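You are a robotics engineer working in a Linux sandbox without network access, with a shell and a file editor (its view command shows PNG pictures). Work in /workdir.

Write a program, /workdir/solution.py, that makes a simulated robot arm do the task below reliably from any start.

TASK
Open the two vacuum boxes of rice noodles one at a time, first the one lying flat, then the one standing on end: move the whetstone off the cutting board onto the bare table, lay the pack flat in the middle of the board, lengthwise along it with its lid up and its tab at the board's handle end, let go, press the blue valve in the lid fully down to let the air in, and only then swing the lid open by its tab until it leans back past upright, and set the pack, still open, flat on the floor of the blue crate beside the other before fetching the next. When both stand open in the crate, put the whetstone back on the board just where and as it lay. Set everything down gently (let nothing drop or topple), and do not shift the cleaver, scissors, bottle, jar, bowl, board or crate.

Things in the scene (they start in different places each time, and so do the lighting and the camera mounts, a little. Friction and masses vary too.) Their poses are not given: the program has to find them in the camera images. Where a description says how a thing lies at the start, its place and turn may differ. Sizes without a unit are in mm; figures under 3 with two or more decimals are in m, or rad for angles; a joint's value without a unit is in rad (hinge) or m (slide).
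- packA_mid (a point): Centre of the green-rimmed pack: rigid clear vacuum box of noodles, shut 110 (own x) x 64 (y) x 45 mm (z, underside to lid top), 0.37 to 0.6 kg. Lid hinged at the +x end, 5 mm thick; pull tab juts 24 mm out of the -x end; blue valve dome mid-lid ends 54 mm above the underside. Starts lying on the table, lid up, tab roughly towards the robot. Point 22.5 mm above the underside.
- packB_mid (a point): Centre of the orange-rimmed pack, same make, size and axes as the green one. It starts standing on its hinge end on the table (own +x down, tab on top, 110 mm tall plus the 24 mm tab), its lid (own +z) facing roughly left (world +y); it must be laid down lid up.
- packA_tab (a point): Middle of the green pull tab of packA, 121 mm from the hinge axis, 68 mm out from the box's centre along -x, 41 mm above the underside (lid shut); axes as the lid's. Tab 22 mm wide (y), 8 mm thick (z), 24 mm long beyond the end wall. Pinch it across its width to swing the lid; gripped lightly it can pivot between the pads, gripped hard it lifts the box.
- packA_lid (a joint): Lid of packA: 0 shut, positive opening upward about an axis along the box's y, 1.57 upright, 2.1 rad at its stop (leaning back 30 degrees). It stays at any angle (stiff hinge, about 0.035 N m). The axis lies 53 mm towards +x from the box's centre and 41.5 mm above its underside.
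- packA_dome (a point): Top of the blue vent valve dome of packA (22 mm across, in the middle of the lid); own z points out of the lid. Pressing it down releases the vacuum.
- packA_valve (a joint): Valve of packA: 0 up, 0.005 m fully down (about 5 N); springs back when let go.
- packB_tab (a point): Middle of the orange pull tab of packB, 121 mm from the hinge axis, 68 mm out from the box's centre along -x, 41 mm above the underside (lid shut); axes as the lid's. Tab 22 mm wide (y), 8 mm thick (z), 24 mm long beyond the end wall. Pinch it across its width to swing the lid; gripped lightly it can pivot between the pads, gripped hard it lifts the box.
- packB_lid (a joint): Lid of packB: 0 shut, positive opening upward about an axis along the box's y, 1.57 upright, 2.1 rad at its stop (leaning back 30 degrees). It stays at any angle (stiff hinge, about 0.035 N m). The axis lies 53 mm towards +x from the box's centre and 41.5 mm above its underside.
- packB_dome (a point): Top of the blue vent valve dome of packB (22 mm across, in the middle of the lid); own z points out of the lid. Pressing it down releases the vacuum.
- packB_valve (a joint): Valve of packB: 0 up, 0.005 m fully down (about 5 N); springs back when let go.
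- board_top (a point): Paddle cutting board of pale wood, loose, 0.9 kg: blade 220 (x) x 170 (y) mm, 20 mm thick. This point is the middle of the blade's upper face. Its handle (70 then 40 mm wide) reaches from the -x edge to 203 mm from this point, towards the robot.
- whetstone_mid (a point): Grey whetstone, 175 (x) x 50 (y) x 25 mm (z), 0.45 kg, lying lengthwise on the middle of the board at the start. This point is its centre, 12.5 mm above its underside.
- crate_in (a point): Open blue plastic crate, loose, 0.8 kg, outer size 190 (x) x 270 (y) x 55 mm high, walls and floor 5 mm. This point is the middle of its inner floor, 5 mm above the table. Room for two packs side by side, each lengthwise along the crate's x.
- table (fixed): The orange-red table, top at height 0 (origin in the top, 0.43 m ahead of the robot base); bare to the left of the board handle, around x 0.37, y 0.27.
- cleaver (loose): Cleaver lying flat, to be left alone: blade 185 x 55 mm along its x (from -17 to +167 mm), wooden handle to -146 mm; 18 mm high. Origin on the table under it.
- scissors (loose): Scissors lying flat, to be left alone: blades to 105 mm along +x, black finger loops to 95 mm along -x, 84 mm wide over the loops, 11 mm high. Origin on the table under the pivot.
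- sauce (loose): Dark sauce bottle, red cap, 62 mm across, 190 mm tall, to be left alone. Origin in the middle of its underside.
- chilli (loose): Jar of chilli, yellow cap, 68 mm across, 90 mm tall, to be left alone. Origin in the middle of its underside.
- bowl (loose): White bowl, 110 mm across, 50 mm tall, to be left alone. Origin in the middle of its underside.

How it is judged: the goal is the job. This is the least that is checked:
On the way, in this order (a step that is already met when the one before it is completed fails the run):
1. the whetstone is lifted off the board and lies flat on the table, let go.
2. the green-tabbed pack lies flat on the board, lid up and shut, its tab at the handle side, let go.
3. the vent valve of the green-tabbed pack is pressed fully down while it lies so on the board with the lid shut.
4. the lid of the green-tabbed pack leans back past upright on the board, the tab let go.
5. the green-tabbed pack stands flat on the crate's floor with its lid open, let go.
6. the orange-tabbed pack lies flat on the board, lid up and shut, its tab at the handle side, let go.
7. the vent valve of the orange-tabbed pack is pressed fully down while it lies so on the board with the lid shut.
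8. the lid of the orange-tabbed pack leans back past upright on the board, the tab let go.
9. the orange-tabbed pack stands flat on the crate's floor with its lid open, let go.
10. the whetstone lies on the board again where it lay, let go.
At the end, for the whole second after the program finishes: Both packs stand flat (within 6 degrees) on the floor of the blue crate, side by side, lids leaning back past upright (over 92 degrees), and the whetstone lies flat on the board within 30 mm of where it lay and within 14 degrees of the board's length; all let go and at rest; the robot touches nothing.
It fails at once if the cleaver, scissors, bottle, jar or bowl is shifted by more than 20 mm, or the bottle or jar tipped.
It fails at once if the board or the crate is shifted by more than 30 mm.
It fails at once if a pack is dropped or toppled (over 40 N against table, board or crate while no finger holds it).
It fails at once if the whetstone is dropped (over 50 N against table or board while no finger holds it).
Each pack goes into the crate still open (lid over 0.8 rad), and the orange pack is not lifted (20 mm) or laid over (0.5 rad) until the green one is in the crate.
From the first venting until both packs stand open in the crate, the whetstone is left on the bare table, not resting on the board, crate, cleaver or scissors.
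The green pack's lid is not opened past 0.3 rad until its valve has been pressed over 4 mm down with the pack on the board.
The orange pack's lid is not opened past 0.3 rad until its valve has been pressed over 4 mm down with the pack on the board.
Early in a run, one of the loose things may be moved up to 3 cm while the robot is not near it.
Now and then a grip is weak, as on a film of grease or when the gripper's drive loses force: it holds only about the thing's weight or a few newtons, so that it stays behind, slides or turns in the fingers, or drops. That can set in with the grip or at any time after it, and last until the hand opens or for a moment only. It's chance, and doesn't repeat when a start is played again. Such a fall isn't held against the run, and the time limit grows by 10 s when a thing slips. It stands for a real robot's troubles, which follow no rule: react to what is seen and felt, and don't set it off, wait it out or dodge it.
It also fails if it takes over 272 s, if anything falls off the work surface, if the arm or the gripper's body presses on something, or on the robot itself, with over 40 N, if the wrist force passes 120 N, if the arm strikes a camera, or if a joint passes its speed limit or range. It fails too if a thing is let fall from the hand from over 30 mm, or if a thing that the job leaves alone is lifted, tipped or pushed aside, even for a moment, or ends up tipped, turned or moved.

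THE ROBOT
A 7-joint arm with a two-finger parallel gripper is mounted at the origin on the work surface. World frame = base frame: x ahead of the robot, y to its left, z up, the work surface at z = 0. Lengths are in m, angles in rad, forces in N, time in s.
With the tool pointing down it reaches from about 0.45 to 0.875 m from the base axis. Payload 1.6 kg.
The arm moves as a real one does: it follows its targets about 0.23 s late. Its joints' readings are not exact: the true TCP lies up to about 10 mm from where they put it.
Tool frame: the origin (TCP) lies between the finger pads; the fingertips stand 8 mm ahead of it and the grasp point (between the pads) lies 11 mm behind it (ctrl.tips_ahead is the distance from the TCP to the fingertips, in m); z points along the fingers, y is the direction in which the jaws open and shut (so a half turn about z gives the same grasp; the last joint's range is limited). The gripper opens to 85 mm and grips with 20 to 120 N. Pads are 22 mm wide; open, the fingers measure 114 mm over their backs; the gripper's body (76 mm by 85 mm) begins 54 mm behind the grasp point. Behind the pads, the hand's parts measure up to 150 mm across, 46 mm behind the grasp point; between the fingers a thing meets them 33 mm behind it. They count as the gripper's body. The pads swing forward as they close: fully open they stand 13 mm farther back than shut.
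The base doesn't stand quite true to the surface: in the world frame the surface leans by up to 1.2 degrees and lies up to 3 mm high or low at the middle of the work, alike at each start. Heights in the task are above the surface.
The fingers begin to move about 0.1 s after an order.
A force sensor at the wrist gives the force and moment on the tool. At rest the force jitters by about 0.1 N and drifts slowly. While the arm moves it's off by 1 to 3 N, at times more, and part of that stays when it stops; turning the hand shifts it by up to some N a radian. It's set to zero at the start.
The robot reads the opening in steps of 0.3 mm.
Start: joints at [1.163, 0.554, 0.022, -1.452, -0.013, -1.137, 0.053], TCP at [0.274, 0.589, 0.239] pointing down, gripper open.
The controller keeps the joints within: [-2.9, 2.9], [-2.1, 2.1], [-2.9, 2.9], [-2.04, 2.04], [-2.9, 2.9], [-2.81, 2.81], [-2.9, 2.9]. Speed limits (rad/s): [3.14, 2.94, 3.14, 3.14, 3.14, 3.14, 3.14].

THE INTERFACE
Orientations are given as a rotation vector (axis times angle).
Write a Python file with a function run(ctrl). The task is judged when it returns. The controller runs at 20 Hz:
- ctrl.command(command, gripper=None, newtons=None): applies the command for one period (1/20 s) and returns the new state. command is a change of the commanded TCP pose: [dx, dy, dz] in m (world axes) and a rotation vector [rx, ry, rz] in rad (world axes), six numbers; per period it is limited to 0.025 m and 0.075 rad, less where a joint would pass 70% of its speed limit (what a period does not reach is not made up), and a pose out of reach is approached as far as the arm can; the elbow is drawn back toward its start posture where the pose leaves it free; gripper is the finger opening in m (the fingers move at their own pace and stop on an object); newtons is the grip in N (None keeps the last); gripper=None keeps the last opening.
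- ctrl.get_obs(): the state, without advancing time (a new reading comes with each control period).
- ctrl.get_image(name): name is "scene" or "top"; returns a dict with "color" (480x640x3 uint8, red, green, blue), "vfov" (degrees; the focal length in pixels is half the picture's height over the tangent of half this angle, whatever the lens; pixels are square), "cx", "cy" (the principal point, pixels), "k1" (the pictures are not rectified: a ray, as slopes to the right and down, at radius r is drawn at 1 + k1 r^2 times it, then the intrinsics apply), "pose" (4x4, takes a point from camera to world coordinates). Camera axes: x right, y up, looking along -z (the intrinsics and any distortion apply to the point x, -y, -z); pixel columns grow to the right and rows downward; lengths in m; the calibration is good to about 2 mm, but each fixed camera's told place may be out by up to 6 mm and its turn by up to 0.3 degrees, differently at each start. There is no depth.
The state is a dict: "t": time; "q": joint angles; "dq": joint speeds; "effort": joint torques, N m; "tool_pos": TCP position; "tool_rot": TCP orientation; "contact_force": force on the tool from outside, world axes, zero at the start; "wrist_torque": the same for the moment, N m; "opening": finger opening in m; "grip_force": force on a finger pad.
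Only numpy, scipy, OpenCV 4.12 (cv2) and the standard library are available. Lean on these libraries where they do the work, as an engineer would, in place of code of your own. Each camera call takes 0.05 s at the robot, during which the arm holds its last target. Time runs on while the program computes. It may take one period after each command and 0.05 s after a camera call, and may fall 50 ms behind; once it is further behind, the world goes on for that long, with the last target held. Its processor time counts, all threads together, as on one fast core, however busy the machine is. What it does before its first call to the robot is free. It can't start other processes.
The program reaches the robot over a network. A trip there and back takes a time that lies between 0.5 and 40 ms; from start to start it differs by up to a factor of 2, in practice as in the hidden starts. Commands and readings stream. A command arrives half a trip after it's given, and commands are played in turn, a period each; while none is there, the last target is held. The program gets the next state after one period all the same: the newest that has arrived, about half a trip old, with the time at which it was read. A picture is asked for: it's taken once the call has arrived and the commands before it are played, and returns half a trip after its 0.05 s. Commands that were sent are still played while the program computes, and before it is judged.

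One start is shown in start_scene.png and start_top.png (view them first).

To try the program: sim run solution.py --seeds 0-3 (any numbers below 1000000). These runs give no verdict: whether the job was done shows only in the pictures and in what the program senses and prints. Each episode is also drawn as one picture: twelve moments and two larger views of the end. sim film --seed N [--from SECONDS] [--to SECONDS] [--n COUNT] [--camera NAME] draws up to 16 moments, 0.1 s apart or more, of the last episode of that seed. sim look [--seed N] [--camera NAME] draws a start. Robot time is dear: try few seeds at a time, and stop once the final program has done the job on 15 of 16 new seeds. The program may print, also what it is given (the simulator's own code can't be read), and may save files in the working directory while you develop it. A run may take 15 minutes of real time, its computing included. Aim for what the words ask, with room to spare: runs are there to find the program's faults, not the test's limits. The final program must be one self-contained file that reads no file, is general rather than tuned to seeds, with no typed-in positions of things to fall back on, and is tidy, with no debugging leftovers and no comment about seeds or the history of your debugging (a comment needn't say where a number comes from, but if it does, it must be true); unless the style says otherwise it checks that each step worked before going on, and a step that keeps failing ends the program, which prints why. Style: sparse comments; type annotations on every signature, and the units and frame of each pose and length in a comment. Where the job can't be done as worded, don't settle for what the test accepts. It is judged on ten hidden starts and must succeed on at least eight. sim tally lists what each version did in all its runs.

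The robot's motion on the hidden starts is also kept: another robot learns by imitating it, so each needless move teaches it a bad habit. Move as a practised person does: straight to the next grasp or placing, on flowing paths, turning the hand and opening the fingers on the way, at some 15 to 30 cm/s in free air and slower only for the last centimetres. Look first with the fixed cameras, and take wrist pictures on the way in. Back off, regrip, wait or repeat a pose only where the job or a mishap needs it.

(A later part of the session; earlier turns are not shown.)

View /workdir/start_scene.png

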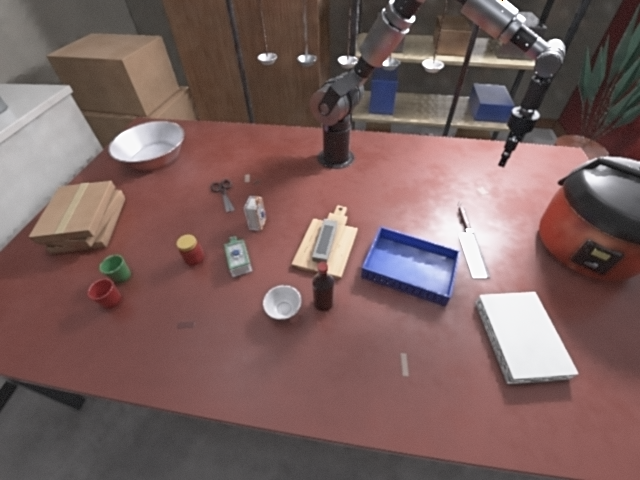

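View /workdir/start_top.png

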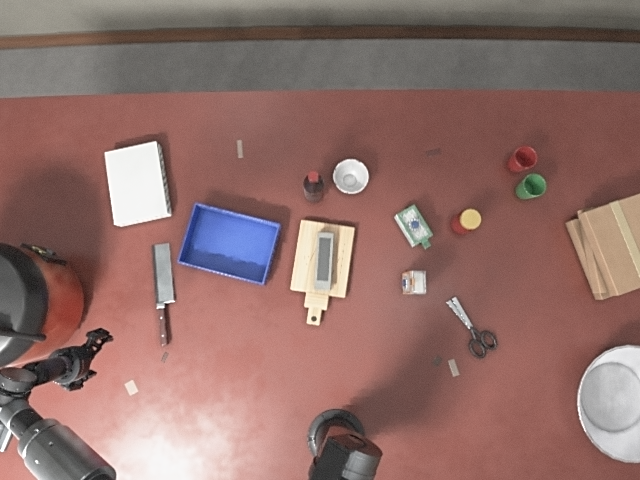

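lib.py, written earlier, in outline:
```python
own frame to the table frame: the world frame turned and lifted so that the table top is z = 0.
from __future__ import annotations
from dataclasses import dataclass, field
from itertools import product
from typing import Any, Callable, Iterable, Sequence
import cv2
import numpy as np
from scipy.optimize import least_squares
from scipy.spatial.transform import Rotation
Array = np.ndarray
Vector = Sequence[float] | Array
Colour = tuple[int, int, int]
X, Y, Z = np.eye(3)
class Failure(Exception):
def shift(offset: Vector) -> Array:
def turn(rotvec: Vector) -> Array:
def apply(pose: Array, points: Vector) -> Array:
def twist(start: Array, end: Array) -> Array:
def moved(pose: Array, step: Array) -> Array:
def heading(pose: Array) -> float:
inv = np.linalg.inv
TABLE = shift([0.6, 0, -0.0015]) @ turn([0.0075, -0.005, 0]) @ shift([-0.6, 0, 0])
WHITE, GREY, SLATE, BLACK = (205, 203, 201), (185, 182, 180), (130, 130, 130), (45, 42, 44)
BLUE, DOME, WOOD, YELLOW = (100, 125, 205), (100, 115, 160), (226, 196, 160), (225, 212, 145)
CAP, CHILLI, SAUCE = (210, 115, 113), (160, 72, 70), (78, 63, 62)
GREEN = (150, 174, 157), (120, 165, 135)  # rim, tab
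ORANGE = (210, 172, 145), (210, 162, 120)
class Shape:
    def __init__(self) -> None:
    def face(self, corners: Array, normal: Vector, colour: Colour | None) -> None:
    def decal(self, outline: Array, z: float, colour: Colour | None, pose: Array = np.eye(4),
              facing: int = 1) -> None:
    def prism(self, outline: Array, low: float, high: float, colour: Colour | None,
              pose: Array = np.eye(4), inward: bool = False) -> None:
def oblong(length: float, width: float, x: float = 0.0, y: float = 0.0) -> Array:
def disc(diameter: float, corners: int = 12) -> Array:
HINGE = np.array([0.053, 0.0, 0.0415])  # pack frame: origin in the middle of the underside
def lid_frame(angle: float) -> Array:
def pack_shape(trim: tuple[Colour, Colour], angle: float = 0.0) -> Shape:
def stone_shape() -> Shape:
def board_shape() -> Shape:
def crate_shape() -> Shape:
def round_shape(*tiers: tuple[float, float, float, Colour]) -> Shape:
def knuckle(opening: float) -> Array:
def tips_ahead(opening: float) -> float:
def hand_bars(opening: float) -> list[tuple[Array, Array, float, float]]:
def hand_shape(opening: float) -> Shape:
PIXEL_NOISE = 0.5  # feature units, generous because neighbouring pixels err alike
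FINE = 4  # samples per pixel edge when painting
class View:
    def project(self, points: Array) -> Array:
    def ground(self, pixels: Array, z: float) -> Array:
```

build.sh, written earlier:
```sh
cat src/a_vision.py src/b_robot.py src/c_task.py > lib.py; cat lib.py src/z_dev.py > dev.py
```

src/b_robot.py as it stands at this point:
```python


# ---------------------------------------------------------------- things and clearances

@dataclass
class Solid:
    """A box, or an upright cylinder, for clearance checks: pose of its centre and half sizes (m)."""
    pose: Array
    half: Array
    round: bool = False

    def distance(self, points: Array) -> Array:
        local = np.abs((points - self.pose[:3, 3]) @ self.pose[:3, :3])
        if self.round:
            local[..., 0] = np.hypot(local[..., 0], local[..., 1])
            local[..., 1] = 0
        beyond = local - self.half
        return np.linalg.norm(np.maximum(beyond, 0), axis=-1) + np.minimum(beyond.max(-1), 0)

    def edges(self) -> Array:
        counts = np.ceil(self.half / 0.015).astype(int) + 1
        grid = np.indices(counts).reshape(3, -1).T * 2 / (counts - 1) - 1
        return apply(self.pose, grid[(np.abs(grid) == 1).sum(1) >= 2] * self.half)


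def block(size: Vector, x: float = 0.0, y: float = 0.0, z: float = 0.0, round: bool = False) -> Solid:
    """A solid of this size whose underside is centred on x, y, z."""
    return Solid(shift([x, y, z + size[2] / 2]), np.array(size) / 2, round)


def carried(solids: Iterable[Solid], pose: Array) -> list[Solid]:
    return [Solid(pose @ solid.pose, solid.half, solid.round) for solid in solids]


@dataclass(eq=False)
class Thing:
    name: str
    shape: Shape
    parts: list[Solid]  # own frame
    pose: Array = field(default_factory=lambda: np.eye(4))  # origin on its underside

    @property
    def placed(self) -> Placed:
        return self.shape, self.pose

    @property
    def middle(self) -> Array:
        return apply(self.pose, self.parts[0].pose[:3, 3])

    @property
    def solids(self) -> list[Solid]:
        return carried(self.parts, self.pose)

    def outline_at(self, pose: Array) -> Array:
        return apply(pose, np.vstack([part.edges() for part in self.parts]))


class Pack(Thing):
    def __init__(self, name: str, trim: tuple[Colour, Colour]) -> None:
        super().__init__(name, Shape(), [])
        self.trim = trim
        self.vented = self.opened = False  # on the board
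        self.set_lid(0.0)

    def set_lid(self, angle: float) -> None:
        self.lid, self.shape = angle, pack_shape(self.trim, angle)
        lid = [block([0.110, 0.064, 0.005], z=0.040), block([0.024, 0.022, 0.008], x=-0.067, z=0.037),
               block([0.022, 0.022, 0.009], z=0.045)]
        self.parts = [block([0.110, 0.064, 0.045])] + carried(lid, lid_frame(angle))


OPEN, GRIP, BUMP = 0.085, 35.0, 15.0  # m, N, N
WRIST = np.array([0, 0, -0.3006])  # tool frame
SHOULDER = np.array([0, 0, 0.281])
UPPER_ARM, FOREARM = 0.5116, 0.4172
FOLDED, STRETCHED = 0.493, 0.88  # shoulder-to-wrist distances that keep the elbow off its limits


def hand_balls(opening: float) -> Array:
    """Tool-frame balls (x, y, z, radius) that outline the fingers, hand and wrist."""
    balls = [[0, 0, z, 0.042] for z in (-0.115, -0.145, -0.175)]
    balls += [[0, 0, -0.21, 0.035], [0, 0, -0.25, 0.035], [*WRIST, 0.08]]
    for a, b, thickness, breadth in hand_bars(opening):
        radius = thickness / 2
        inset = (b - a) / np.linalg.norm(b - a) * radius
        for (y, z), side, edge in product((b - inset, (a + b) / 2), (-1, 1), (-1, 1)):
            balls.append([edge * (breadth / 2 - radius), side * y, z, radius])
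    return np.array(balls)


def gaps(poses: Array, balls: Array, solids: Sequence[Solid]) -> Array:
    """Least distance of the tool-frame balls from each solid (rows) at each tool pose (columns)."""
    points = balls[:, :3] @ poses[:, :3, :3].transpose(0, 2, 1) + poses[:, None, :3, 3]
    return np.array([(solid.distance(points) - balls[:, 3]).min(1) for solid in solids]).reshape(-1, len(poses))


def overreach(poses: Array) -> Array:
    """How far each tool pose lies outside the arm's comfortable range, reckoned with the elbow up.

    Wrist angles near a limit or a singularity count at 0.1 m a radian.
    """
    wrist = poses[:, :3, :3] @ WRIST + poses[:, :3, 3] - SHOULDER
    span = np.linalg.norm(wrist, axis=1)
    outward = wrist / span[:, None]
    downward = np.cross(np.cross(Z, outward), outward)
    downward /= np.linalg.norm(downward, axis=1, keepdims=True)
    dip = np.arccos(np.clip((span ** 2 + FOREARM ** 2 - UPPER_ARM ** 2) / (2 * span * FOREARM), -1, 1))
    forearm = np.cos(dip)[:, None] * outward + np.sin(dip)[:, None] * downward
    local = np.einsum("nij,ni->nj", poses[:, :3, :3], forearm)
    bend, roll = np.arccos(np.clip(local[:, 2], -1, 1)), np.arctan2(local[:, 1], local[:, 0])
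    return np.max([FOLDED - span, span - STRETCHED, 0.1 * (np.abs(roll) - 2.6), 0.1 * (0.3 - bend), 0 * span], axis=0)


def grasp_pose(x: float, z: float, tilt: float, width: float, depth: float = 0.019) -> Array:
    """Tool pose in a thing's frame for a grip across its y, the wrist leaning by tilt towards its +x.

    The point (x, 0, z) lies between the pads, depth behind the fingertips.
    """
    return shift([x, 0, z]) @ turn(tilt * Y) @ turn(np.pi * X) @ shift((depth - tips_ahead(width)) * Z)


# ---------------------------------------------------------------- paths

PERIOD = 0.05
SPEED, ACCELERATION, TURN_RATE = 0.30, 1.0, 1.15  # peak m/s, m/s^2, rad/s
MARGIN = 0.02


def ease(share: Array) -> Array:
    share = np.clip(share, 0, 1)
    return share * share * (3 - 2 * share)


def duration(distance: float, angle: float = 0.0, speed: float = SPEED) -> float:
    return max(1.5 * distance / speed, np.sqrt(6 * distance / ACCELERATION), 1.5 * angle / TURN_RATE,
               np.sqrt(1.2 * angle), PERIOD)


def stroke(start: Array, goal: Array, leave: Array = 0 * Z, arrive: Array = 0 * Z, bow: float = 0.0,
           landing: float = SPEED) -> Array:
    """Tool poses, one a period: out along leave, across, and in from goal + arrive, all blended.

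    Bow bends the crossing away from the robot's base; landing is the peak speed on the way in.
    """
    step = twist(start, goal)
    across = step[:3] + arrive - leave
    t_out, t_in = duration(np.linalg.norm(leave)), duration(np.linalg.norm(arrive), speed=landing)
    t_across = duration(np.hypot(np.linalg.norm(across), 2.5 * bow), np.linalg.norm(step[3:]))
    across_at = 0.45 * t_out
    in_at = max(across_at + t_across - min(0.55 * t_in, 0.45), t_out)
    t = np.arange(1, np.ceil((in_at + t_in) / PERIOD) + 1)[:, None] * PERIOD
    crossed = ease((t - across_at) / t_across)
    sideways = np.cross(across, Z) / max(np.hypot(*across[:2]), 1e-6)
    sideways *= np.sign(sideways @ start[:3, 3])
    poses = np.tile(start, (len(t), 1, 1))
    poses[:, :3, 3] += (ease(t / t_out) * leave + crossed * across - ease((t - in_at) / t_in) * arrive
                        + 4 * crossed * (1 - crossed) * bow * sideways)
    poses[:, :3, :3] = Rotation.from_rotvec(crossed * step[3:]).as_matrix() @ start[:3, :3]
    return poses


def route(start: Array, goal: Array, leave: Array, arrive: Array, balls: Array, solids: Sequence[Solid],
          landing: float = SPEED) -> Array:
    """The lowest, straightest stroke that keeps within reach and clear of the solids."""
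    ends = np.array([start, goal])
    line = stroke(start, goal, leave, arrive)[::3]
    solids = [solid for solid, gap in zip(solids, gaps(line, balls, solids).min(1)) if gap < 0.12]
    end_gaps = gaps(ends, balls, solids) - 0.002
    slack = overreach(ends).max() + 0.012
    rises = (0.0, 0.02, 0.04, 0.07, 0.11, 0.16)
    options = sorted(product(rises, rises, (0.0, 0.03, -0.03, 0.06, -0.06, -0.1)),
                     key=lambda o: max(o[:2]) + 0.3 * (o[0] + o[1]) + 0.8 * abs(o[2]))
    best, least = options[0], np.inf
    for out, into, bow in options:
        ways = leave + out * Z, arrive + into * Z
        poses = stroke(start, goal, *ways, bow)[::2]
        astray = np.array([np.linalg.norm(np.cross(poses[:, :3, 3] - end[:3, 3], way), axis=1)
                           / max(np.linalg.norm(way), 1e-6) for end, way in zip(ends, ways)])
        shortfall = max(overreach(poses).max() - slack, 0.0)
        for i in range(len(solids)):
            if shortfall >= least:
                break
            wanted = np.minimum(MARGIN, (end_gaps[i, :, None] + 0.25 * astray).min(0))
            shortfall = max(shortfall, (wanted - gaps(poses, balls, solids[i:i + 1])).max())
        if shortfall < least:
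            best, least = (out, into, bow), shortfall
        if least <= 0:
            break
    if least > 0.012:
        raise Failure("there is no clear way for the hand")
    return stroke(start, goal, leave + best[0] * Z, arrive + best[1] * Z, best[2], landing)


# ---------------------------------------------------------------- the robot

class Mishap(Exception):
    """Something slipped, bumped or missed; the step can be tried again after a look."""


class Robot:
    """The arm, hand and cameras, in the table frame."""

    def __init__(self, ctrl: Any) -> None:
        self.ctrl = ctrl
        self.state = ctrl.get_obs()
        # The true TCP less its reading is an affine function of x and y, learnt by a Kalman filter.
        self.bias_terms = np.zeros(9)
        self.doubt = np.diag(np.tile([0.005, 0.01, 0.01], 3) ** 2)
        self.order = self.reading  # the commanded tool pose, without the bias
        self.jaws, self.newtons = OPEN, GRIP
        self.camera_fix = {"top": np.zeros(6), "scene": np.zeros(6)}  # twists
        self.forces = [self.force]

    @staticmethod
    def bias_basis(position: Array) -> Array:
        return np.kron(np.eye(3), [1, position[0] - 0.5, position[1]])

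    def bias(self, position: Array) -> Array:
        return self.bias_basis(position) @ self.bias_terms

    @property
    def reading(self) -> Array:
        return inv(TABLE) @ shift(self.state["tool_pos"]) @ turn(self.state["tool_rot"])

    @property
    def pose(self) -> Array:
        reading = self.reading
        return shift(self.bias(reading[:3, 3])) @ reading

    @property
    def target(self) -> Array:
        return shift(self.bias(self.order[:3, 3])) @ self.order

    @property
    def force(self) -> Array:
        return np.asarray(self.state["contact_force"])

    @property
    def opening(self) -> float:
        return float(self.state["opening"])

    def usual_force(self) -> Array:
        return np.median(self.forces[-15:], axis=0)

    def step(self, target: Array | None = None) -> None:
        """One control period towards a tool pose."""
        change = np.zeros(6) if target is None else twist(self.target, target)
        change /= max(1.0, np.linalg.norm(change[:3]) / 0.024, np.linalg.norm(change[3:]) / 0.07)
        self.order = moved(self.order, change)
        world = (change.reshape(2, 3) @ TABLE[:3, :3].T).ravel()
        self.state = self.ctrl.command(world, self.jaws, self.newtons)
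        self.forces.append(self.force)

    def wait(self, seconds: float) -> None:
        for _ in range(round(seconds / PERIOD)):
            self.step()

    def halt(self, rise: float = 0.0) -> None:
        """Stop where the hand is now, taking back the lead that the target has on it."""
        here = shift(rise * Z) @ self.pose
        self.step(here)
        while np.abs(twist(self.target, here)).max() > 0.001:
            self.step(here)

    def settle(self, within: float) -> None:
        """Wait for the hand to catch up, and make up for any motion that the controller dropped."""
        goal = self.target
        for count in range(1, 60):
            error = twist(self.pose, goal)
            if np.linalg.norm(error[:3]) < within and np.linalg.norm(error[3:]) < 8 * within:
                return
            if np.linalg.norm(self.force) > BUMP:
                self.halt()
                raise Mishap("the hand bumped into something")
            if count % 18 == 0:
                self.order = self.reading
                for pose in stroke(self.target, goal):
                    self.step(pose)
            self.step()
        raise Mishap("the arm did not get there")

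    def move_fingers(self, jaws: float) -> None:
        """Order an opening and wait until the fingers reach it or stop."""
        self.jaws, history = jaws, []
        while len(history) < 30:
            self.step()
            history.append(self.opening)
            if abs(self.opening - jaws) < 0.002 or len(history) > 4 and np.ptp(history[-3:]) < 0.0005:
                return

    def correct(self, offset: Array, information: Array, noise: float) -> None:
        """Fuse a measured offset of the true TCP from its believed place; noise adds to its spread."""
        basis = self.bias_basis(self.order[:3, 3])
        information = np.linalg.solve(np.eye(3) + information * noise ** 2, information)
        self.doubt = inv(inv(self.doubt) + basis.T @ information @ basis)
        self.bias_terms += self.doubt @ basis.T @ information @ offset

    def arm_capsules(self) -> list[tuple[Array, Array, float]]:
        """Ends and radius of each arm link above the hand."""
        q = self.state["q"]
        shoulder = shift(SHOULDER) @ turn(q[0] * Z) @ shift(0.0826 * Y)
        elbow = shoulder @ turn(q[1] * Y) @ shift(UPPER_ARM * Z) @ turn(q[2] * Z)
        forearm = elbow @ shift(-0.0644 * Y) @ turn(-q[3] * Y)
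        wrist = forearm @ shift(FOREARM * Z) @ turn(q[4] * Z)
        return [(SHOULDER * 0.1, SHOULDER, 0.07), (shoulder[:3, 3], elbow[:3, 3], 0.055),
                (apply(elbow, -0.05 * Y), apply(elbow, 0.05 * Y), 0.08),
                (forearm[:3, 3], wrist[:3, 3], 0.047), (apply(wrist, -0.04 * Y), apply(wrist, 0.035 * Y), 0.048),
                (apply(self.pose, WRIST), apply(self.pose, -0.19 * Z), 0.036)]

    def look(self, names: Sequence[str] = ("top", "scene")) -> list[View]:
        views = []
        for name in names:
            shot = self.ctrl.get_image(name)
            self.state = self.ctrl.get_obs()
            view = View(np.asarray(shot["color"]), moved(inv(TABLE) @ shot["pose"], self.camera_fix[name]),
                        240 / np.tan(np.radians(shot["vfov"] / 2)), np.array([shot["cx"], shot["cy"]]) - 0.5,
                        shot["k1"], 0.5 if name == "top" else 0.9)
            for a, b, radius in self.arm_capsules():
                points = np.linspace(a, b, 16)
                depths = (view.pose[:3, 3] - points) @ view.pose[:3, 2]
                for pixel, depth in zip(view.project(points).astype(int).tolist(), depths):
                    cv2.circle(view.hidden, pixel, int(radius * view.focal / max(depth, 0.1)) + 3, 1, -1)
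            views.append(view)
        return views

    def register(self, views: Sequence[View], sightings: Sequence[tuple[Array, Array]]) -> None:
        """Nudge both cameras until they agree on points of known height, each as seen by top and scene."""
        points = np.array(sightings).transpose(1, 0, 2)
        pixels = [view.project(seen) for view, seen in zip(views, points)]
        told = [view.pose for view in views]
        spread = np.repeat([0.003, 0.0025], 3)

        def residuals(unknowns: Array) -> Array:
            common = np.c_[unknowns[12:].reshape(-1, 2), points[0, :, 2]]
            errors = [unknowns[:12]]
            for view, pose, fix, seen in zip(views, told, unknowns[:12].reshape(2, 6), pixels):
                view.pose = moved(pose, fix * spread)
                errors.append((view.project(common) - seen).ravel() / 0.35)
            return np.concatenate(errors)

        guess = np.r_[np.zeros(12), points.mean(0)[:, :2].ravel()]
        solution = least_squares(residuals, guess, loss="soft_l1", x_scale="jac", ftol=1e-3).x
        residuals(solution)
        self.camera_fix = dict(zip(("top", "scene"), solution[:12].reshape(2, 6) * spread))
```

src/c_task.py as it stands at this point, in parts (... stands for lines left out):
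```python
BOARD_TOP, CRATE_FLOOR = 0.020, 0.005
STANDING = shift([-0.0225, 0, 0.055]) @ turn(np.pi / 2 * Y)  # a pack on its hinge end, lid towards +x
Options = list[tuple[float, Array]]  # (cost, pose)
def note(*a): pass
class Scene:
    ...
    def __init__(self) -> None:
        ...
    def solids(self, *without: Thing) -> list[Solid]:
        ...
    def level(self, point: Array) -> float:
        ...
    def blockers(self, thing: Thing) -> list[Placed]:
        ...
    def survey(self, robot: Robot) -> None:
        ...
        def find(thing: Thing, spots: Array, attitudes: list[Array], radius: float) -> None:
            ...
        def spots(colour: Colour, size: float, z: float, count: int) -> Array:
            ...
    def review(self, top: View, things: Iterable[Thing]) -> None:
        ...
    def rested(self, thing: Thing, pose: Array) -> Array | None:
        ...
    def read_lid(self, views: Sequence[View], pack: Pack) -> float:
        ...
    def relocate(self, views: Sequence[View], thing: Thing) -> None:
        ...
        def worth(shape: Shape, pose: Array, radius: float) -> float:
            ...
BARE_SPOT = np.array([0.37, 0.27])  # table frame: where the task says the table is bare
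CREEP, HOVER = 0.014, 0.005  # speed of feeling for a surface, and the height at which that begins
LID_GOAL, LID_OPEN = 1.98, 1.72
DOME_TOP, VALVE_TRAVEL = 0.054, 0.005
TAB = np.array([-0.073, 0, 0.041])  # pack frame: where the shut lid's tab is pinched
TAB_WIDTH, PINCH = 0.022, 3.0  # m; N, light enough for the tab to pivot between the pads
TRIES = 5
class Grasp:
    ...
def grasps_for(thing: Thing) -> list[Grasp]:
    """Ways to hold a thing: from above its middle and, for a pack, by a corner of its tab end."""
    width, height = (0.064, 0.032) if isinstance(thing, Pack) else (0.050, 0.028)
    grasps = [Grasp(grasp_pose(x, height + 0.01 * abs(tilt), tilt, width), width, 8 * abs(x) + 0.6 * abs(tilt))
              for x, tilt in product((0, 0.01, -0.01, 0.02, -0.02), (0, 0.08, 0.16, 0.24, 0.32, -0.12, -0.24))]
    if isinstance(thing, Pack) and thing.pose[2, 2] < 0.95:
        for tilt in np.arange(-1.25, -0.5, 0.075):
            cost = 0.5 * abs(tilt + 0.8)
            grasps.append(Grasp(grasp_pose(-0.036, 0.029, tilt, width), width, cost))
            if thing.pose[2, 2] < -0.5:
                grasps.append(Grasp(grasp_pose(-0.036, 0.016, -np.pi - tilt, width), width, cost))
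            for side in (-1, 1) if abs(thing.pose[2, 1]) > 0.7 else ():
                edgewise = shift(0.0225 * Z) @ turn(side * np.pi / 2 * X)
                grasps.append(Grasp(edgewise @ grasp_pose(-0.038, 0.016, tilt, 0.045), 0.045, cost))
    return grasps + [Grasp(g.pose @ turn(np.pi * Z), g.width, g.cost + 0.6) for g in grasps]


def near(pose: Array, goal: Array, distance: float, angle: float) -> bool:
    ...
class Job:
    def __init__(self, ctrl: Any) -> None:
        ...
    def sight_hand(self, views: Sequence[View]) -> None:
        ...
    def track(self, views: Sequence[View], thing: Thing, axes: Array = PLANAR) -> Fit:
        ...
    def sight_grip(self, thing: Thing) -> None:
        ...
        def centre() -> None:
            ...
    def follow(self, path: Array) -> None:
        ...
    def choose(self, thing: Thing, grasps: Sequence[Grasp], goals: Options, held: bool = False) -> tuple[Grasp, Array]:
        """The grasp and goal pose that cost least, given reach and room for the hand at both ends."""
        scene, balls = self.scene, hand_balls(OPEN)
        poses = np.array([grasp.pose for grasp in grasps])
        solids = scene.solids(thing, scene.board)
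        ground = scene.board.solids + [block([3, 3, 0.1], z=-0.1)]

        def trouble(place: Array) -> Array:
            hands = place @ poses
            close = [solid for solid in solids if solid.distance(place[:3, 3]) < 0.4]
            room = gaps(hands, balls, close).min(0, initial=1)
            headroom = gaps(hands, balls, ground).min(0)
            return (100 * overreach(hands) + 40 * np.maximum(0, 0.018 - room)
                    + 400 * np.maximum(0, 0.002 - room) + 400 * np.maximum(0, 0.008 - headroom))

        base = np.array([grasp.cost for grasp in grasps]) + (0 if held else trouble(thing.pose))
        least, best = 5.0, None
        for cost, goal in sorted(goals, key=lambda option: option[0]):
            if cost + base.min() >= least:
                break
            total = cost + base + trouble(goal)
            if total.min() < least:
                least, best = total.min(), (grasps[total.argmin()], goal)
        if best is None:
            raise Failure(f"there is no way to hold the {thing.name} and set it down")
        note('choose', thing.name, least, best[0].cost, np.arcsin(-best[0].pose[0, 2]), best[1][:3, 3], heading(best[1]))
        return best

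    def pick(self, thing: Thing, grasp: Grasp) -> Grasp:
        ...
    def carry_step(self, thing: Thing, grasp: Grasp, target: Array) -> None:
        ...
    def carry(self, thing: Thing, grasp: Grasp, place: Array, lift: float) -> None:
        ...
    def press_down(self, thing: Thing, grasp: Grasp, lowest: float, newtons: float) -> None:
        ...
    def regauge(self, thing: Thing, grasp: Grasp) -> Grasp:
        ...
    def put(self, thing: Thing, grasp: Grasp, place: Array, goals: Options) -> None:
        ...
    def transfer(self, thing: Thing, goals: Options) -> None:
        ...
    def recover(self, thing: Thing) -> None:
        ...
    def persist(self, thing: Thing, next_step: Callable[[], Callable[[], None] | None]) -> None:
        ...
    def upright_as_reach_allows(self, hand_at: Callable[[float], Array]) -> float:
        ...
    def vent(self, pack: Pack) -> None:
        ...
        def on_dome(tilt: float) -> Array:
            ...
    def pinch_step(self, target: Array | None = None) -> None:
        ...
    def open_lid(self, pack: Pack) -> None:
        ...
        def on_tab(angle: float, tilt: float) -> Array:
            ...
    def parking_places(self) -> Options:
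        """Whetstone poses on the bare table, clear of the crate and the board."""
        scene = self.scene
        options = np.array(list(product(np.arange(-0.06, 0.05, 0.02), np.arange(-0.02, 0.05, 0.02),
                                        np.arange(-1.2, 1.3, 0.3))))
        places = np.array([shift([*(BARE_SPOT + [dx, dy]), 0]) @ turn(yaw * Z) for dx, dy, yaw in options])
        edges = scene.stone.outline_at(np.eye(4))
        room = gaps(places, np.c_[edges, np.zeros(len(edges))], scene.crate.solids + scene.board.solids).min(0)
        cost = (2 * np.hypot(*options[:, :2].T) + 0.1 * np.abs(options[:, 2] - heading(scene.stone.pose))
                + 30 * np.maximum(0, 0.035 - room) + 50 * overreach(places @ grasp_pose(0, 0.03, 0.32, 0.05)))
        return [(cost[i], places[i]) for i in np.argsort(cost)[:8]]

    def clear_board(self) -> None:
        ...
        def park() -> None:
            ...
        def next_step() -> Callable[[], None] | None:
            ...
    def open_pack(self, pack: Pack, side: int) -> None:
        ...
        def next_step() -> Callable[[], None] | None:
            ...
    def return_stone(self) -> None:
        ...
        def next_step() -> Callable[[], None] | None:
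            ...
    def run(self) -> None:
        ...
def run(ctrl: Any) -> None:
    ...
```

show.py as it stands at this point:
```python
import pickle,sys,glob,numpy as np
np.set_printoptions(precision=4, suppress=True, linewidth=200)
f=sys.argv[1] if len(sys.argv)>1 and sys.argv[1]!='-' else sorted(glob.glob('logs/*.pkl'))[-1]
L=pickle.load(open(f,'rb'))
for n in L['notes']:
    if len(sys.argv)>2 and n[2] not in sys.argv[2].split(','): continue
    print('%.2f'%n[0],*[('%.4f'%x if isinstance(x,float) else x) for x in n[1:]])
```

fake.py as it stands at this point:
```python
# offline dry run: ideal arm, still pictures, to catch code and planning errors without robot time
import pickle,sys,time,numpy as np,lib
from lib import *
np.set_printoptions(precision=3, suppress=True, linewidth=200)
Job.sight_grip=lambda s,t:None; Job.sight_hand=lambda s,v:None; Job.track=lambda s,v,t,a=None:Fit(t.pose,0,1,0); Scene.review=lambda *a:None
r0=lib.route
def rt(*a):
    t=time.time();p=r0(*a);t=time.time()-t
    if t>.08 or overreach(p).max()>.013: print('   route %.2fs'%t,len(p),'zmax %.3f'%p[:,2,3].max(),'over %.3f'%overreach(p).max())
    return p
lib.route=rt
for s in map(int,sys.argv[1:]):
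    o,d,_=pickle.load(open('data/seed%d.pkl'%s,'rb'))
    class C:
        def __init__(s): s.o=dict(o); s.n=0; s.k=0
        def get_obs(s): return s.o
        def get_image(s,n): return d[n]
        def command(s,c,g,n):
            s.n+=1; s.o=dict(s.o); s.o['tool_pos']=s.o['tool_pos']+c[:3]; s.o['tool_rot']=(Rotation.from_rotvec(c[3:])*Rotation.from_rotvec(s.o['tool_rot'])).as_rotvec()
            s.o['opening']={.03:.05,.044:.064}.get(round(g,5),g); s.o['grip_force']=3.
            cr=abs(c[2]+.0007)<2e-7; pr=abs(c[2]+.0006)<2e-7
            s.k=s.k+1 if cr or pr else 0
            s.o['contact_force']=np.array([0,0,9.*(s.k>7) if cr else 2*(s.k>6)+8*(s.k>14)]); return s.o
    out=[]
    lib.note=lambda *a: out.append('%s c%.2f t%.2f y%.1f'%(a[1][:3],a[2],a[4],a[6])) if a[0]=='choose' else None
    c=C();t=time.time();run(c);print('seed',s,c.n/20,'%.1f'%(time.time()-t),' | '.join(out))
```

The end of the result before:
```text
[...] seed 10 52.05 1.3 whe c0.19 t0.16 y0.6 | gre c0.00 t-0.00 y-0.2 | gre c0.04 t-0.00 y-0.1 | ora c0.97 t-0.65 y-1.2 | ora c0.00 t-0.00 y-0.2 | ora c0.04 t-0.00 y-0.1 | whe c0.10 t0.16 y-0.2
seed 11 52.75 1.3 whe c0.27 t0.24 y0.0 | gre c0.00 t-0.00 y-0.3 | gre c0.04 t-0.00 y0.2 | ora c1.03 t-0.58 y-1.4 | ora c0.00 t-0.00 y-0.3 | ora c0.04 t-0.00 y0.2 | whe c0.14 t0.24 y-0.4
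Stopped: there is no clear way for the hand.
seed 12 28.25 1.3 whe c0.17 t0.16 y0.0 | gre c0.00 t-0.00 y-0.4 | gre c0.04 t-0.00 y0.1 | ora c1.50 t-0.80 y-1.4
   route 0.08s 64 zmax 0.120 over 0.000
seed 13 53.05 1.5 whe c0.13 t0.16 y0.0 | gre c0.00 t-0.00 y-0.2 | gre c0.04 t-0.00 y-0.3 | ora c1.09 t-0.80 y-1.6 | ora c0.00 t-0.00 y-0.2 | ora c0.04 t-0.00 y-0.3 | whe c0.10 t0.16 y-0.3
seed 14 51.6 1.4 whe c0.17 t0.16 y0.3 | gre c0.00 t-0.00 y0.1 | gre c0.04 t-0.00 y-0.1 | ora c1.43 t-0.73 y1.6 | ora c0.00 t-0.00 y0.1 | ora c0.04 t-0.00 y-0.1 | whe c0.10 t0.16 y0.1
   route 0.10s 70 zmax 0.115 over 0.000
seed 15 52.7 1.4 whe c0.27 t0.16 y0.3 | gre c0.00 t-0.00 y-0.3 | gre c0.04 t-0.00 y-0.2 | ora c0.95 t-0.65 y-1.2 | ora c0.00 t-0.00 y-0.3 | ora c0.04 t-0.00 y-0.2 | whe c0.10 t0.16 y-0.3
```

```bash
cd /workdir; python3 - <<'E'
s=open('src/b_robot.py').read()
a=s.index("def gaps(");b=s.index("def grasp_pose(")
s=s[:a]+'''def forearms(poses: Array) -> tuple[Array, Array]:
    """For each tool pose, with the elbow up: shoulder-to-wrist distance and the forearm's direction."""
    wrist = poses[:, :3, :3] @ WRIST + poses[:, :3, 3] - SHOULDER
    span = np.linalg.norm(wrist, axis=1)
    outward = wrist / span[:, None]
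    downward = outward * outward[:, 2:] - Z
    downward /= np.linalg.norm(downward, axis=1, keepdims=True)
    dip = np.arccos(np.clip((span ** 2 + FOREARM ** 2 - UPPER_ARM ** 2) / (2 * span * FOREARM), -1, 1))
    return span, np.cos(dip)[:, None] * outward + np.sin(dip)[:, None] * downward


def overreach(poses: Array) -> Array:
    """How far each tool pose lies outside the arm's comfortable range.

    Wrist angles near a limit or a singularity count at 0.1 m a radian.
    """
    span, forearm = forearms(poses)
    local = np.einsum("nij,ni->nj", poses[:, :3, :3], forearm)
    bend, roll = np.arccos(np.clip(local[:, 2], -1, 1)), np.arctan2(local[:, 1], local[:, 0])
    excess = [FOLDED - span, span - STRETCHED, 0.1 * (np.abs(roll) - 2.6), 0.1 * (0.3 - bend)]
    return np.maximum(0, np.max(excess, axis=0))


def swept(poses: Array, balls: Array) -> Array:
    """Table-frame balls at each tool pose: the given tool-frame ones, the wrist's motor and the forearm."""
    forearm = forearms(poses)[1]
    motor = np.cross(forearm, poses[:, :3, 2])
    motor /= np.linalg.norm(motor, axis=1, keepdims=True) + 1e-9
    elbow_side = (poses[:, :3, :3] @ WRIST + poses[:, :3, 3] + 0.046 * motor)[:, None]
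    arm = elbow_side + np.stack([0 * motor, 0.04 * motor, -0.1 * forearm, -0.2 * forearm], axis=1)
    centres = np.hstack([balls[:, :3] @ poses[:, :3, :3].transpose(0, 2, 1) + poses[:, None, :3, 3], arm])
    return np.dstack([centres, np.tile(np.r_[balls[:, 3], [0.055] * 4], (len(poses), 1))])


def gaps(balls: Array, solids: Sequence[Solid]) -> Array:
    """Least distance from each solid (rows) to each set of swept balls (columns)."""
    least = [(solid.distance(balls[..., :3]) - balls[..., 3]).min(1) for solid in solids]
    return np.reshape(least, (len(solids), len(balls)))


'''+s[b:]
s=s.replace("[*WRIST, 0.08]","[*WRIST, 0.045]")
s=s.replace("gaps(line, balls, solids)","gaps(swept(line, balls), solids)").replace("gaps(ends, balls, solids)","gaps(swept(ends, balls), solids)")
s=s.replace("gaps(poses, balls, solids[i:i + 1])","gaps(sweep, solids[i:i + 1])").replace("        shortfall = max(overreach(poses).max() - slack, 0.0)\n","        shortfall, sweep = max(overreach(poses).max() - slack, 0.0), swept(poses, balls)\n")
s=s.replace("""    if least > 0.012:
""","""    note('route', best, least)
    if least > 0.012:
""")
open('src/b_robot.py','w').write(s)
s=open('src/c_task.py').read()
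s=s.replace("""            room = gaps(hands, balls, close).min(0, initial=1)
            headroom = gaps(hands, balls, ground).min(0)
""","""            sweep = swept(hands, balls)
            room, headroom = gaps(sweep, close).min(0, initial=1), gaps(sweep, ground).min(0)
""")
s=s.replace("room = gaps(places, np.c_[edges, np.zeros(len(edges))], scene.crate.solids + scene.board.solids).min(0)","outlines = np.array([np.c_[apply(place, edges), np.zeros(len(edges))] for place in places])\n        room = gaps(outlines, scene.crate.solids + scene.board.solids).min(0)")
s=s.replace("        for cost, goal in sorted(goals,","        goals = [(cost + 0.4 * np.linalg.norm(twist(thing.pose, goal)[3:]), goal) for cost, goal in goals]\n        for cost, goal in sorted(goals,").replace("least, best = 5.0, None","least, best = 6.0, None")
s=s.replace("np.arange(-1.25, -0.5, 0.075)","np.arange(-1.55, -0.5, 0.075)")
s=s.replace("""    grasps = [Grasp(grasp_pose(x, height + 0.01 * abs(tilt), tilt, width), width, 8 * abs(x) + 0.6 * abs(tilt))
              for x, tilt in product((0, 0.01, -0.01, 0.02, -0.02), (0, 0.08, 0.16, 0.24, 0.32, -0.12, -0.24))]
    if isinstance(thing, Pack) and thing.pose[2, 2] < 0.95:
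""","""    grasps = []
    if thing.pose[2, 2] > 0.4:
        for x, tilt in product((0, 0.01, -0.01, 0.02, -0.02), (0, 0.08, 0.16, 0.24, 0.32, -0.12, -0.24)):
            cost = 8 * abs(x) + 0.6 * abs(tilt)
            grasps.append(Grasp(grasp_pose(x, height + 0.01 * abs(tilt), tilt, width), width, cost))
    elif isinstance(thing, Pack):
""")
s=s.replace("        poses = np.array([grasp.pose for grasp in grasps])\n","        if not grasps:\n            raise Failure(f\"the {thing.name} lies so that it cannot be gripped\")\n        poses = np.array([grasp.pose for grasp in grasps])\n")
open('src/c_task.py','w').write(s)
E
sed -i "s/if a\[0\]=='choose' else None/if a[0]=='choose' else out.append('R%s %.3f'%(a[1],a[2])) if a[0]=='route' and (a[2]>0 or max(a[1])>.06) else None/" fake.py
sh build.sh; OMP_NUM_THREADS=1 python3 fake.py $(seq 0 15)
python3 - <<'E'
import pickle,glob
from lib import *
L=pickle.load(open(sorted(glob.glob('logs/*.pkl'))[-1],'rb'))
for a,o in L['steps'][::90]+L['steps'][700:800:20]:
    P=(shift(o['tool_pos'])@turn(o['tool_rot']))[None];q=o['q']
    w=turn(q[0]*Z)@turn(q[1]*Y)@turn(q[2]*Z)@turn(-q[3]*Y)@turn(q[4]*Z)
    f=forearms(P)[1][0];m=np.cross(f,P[0,:3,2]);l=f@P[0,:3,:3]
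    print(w[:3,1].round(2),(m/np.linalg.norm(m)).round(2),q[5:].round(2),round(np.arccos(l[2]),2),round(np.arctan2(l[1],l[0]),2))
E
```

```text
seed 0 51.0 1.2 whe c0.17 t0.16 y-0.3 | gre c0.01 t-0.00 y-0.4 | gre c0.14 t-0.00 y-0.2 | ora c1.80 t-0.50 y1.2 | ora c0.64 t-0.00 y-0.4 | ora c0.14 t-0.00 y-0.2 | whe c0.12 t0.16 y-0.4
seed 1 50.15 1.2 whe c0.11 t0.08 y0.0 | gre c0.03 t-0.00 y0.1 | gre c0.05 t-0.00 y0.0 | ora c1.67 t-0.65 y1.4 | ora c0.52 t-0.00 y0.1 | ora c0.05 t-0.00 y0.0 | whe c0.06 t0.08 y0.0
seed 2 54.85 1.2 whe c0.19 t0.16 y-0.3 | gre c0.03 t-0.00 y-0.2 | gre c0.05 t-0.00 y-0.2 | ora c2.94 t-1.55 y1.6 | ora c1.73 t-0.65 y1.4 | ora c0.64 t-0.00 y-0.2 | ora c0.05 t-0.00 y-0.2 | whe c0.10 t0.16 y-0.3
seed 3 57.8 1.2 whe c0.15 t0.16 y-0.3 | gre c0.13 t0.08 y-0.2 | gre c0.14 t0.08 y-0.1 | ora c2.31 t-0.88 y1.3 | ora c0.79 t0.32 y-0.2 | ora c0.14 t0.08 y-0.1 | whe c0.10 t0.16 y-0.3
seed 4 51.45 1.2 whe c0.14 t0.16 y-0.3 | gre c0.08 t-0.00 y-0.2 | gre c0.12 t-0.00 y-0.1 | ora c1.73 t-0.65 y1.4 | ora c0.64 t-0.00 y-0.2 | ora c0.12 t-0.00 y-0.1 | whe c0.10 t0.16 y-0.3
Stopped: the orange pack does not end up where it should.
seed 5 56.2 2.2 whe c0.14 t0.16 y-0.3 | gre c0.01 t-0.00 y-0.2 | gre c0.05 t-0.00 y-0.2 | ora c2.33 t-1.25 y2.2 | ora c2.15 t-1.10 y2.2 | ora c2.15 t-1.10 y2.2 | ora c2.15 t-1.10 y2.2 | ora c2.15 t-1.10 y2.2 | ora c2.15 t-1.10 y2.2 | ora c2.15 t-1.10 y2.2 | ora c2.15 t-1.10 y2.2 | ora c2.15 t-1.10 y2.2 | ora c2.15 t-1.10 y2.2 | ora c2.15 t-1.10 y2.2 | ora c2.15 t-1.10 y2.2 | ora c2.15 t-1.10 y2.2 | ora c2.15 t-1.10 y2.2 | ora c2.15 t-1.10 y2.2 | ora c2.15 t-1.10 y2.2 | ora c2.15 t-1.10 y2.2 | ora c2.15 t-1.10 y2.2 | ora c2.15 t-1.10 y2.2 | ora c2.15 t-1.10 y2.2
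seed 6 55.05 1.3 whe c0.23 t0.16 y-0.3 | gre c0.21 t-0.00 y-0.2 | gre c0.12 t-0.00 y0.0 | ora c2.17 t-0.95 y1.7 | ora c1.77 t-0.58 y1.4 | ora c0.64 t-0.00 y-0.2 | ora c0.12 t-0.00 y0.0 | whe c0.13 t0.16 y-0.2
seed 7 55.95 1.3 whe c0.21 t0.24 y-0.3 | gre c0.14 t0.08 y-0.2 | gre c0.29 t0.08 y0.2 | ora c2.49 t-1.33 y1.1 | ora c1.80 t-0.58 y1.5 | ora c0.87 t0.32 y-0.2 | ora c0.29 t0.08 y0.2 | whe c0.17 t0.24 y-0.3
seed 8 50.7 1.2 whe c0.11 t0.16 y0.0 | gre c0.17 t0.08 y-0.0 | gre c0.13 t0.08 y-0.1 | ora c1.77 t-0.58 y1.6 | ora c0.99 t0.32 y-0.0 | ora c0.13 t0.08 y-0.1 | whe c0.10 t0.16 y-0.0
Stopped: the orange pack does not end up where it should.
seed 9 57.0 2.2 whe c0.23 t0.16 y0.3 | gre c0.19 t-0.00 y0.1 | gre c0.06 t-0.00 y0.0 | ora c2.33 t-1.40 y1.9 | ora c2.30 t-1.40 y1.9 | ora c2.30 t-1.40 y1.9 | ora c2.30 t-1.40 y1.9 | ora c2.30 t-1.40 y1.9 | ora c2.30 t-1.40 y1.9 | ora c2.30 t-1.40 y1.9 | ora c2.30 t-1.40 y1.9 | ora c2.30 t-1.40 y1.9 | ora c2.30 t-1.40 y1.9 | ora c2.30 t-1.40 y1.9 | ora c2.30 t-1.40 y1.9 | ora c2.30 t-1.40 y1.9 | ora c2.30 t-1.40 y1.9 | ora c2.30 t-1.40 y1.9 | ora c2.30 t-1.40 y1.9 | ora c2.30 t-1.40 y1.9 | ora c2.30 t-1.40 y1.9 | ora c2.30 t-1.40 y1.9 | ora c2.30 t-1.40 y1.9
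seed 10 51.45 1.2 whe c0.26 t0.24 y0.0 | gre c0.04 t-0.00 y-0.2 | gre c0.09 t-0.00 y-0.1 | ora c1.73 t-0.73 y1.6 | ora c0.72 t-0.00 y-0.2 | ora c0.09 t-0.00 y-0.1 | whe c0.21 t0.24 y-0.2
seed 11 51.55 1.1 whe c0.33 t0.32 y-0.3 | gre c0.17 t-0.00 y-0.3 | gre c0.25 t-0.00 y0.2 | ora c1.79 t-0.58 y1.4 | ora c0.68 t-0.00 y-0.3 | ora c0.25 t-0.00 y0.2 | whe c0.23 t0.32 y-0.4
seed 12 52.6 1.2 whe c0.25 t0.24 y-0.3 | gre c0.16 t-0.00 y-0.4 | gre c0.24 t-0.00 y0.1 | ora c1.75 t-0.65 y1.3 | ora c0.68 t-0.00 y-0.4 | ora c0.24 t-0.00 y0.1 | whe c0.20 t0.24 y-0.4
   route 0.13s 65 zmax 0.135 over 0.000
seed 13 51.5 1.3 whe c0.15 t0.16 y-0.3 | gre c0.25 t-0.00 y-0.2 | gre c0.06 t-0.00 y-0.3 | ora c1.67 t-0.73 y1.3 | ora c0.60 t-0.00 y-0.2 | ora c0.06 t-0.00 y-0.3 | whe c0.10 t0.16 y-0.3
seed 14 51.3 1.2 whe c0.24 t0.24 y0.0 | gre c0.12 t-0.00 y0.1 | gre c0.10 t-0.00 y-0.1 | ora c1.79 t-0.73 y1.6 | ora c0.60 t-0.00 y0.1 | ora c0.10 t-0.00 y-0.1 | whe c0.19 t0.24 y0.1
   route 0.09s 70 zmax 0.115 over 0.000
seed 15 51.5 1.2 whe c0.32 t0.32 y-0.3 | gre c0.32 t-0.00 y-0.3 | gre c0.08 t-0.00 y-0.2 | ora c1.76 t-0.65 y1.3 | ora c0.64 t-0.00 y-0.3 | ora c0.08 t-0.00 y-0.2 | whe c0.21 t0.32 y-0.3
[-0.93  0.37  0.  ] [-0.91  0.42  0.  ] [-1.14  0.05] 1.14 0.0
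[0.22 0.97 0.03] [0.14 0.99 0.04] [-0.83  0.14] 0.8 -0.22
[-0.24  0.97  0.08] [-0.31  0.95  0.09] [-0.71  0.55] 0.67 -0.62
[0.15 0.99 0.01] [0.12 0.99 0.01] [-0.67  0.24] 0.65 -0.28
[0.11 0.99 0.01] [0.07 1.   0.01] [-0.66  0.3 ] 0.64 -0.33
[0.15 0.99 0.07] [0.16 0.98 0.07] [-1.22  0.27] 1.21 -0.25
[0.07 1.   0.01] [0.07 1.   0.01] [-0.6   0.34] 0.6 -0.33
[-0.43  0.9   0.  ] [-0.36  0.93 -0.  ] [-0.96  0.55] 0.96 -0.47
[ 0.1   0.99 -0.13] [ 0.06  0.99 -0.13] [-0.6  -1.37] 0.62 1.34
[0.27 0.96 0.01] [0.07 1.   0.  ] [-0.64 -1.32] 0.59 1.11
[0.29 0.96 0.01] [0.07 1.   0.01] [-0.73  0.11] 0.67 -0.33
[0.22 0.98 0.02] [0.08 1.   0.04] [-0.76  0.17] 0.71 -0.31
[0.1  1.   0.01] [0.07 1.   0.01] [-0.57  0.3 ] 0.56 -0.32
[-0.29  0.96  0.02] [-0.24  0.97  0.01] [-0.84  0.46] 0.84 -0.41
[0.16 0.99 0.04] [0.13 0.99 0.05] [-0.86  0.21] 0.84 -0.23
[-0.61  0.58 -0.54] [-0.82  0.44 -0.36] [-0.54 -0.81] 0.95 0.51
[ 0.1   0.99 -0.13] [ 0.06  0.99 -0.13] [-0.6  -1.37] 0.62 1.34
[0.83 0.25 0.5 ] [0.93 0.02 0.37] [-0.68 -2.26] 0.81 2.54
[0.87 0.13 0.47] [ 0.94 -0.09  0.32] [-0.65 -2.37] 0.8 2.65
[0.58 0.77 0.25] [0.63 0.74 0.25] [-0.56 -1.73] 0.51 1.79
```

```bash
cd /workdir; cat > ik.py <<'E'
import numpy as np
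from lib import turn,shift,twist,X,Y,Z
Q0=np.array([1.163,0.554,0.022,-1.452,-0.013,-1.137,0.053]);LIM=np.array([2.9,2.1,2.9,2.04,2.9,2.81,2.9])
AX=[Z,Y,Z,-Y,Z,-Y,Z];OFF=[shift(v) for v in(.281*Z,.0826*Y,.5116*Z,-.0644*Y,.4172*Z,-.046*Y,0*Z)];END=shift(.3006*Z)@turn(np.pi*Z)
def fk(q):
    T=np.eye(4);P=[];A=[]
    for a,o,x in zip(AX,OFF,q): T=T@o;P.append(T[:3,3]);A.append(T[:3,:3]@a);T=T@turn(a*x)
    T=T@END;A=np.array(A);return T,np.vstack([np.cross(A,T[:3,3]-np.array(P)).T,A.T])
def ik(q,goal,g=.1,W=np.ones(7)):
    for it in range(3):
        T,J=fk(q);e=twist(T,goal);free=np.ones(7,bool)
        for _ in range(2):
            Jf=J*free;Ji=Jf.T@np.linalg.inv(Jf@Jf.T+1e-5*np.eye(6))
            d=Ji@e+(it==0)*g*(np.diag(free*1.)-Ji@Jf)@(W*(Q0-q))
            free=free&~(np.abs(q+d)>LIM)|~(np.abs(q)>LIM-1e-3)&free
        q=np.clip(q+d,-LIM,LIM)
    return q,twist(fk(q)[0],goal)
if __name__=='__main__':
    import pickle,glob
    S=pickle.load(open(sorted(glob.glob('logs/*.pkl'))[1],'rb'))['steps'][:1000]
    for g,W in((.1,np.ones(7)),(.02,np.ones(7)),(.1,np.array([0,1,1,1,1,1,0])),(.1,np.array([0,0,1,0,0,0,0])),(.1,np.array([0,1,1,1,0,0,0]))):
        q=Q0;E=[]
        for a,o in S: q,_=ik(q,shift(o['tool_pos'])@turn(o['tool_rot']),g,W);E.append(q-o['q'])
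        print(g,W,np.abs(E).max(0).round(2),np.std(E,0).round(3))
E
OMP_NUM_THREADS=1 python3 ik.py
```

```text
0.1 [1. 1. 1. 1. 1. 1. 1.] [0.22 0.09 0.34 0.08 0.33 0.09 0.29] [0.098 0.043 0.152 0.038 0.148 0.032 0.123]
0.02 [1. 1. 1. 1. 1. 1. 1.] [0.22 0.09 0.34 0.08 0.32 0.08 0.28] [0.092 0.038 0.144 0.036 0.135 0.032 0.11 ]
0.1 [0 1 1 1 1 1 0] [0.23 0.11 0.33 0.08 0.36 0.09 0.31] [0.065 0.028 0.095 0.024 0.094 0.022 0.081]
0.1 [0 0 1 0 0 0 0] [0.23 0.09 0.31 0.08 0.3  0.1  0.25] [0.075 0.027 0.107 0.026 0.097 0.027 0.085]
0.1 [0 1 1 1 0 0 0] [0.21 0.08 0.29 0.06 0.24 0.15 0.2 ] [0.061 0.022 0.088 0.021 0.078 0.03  0.067]
```

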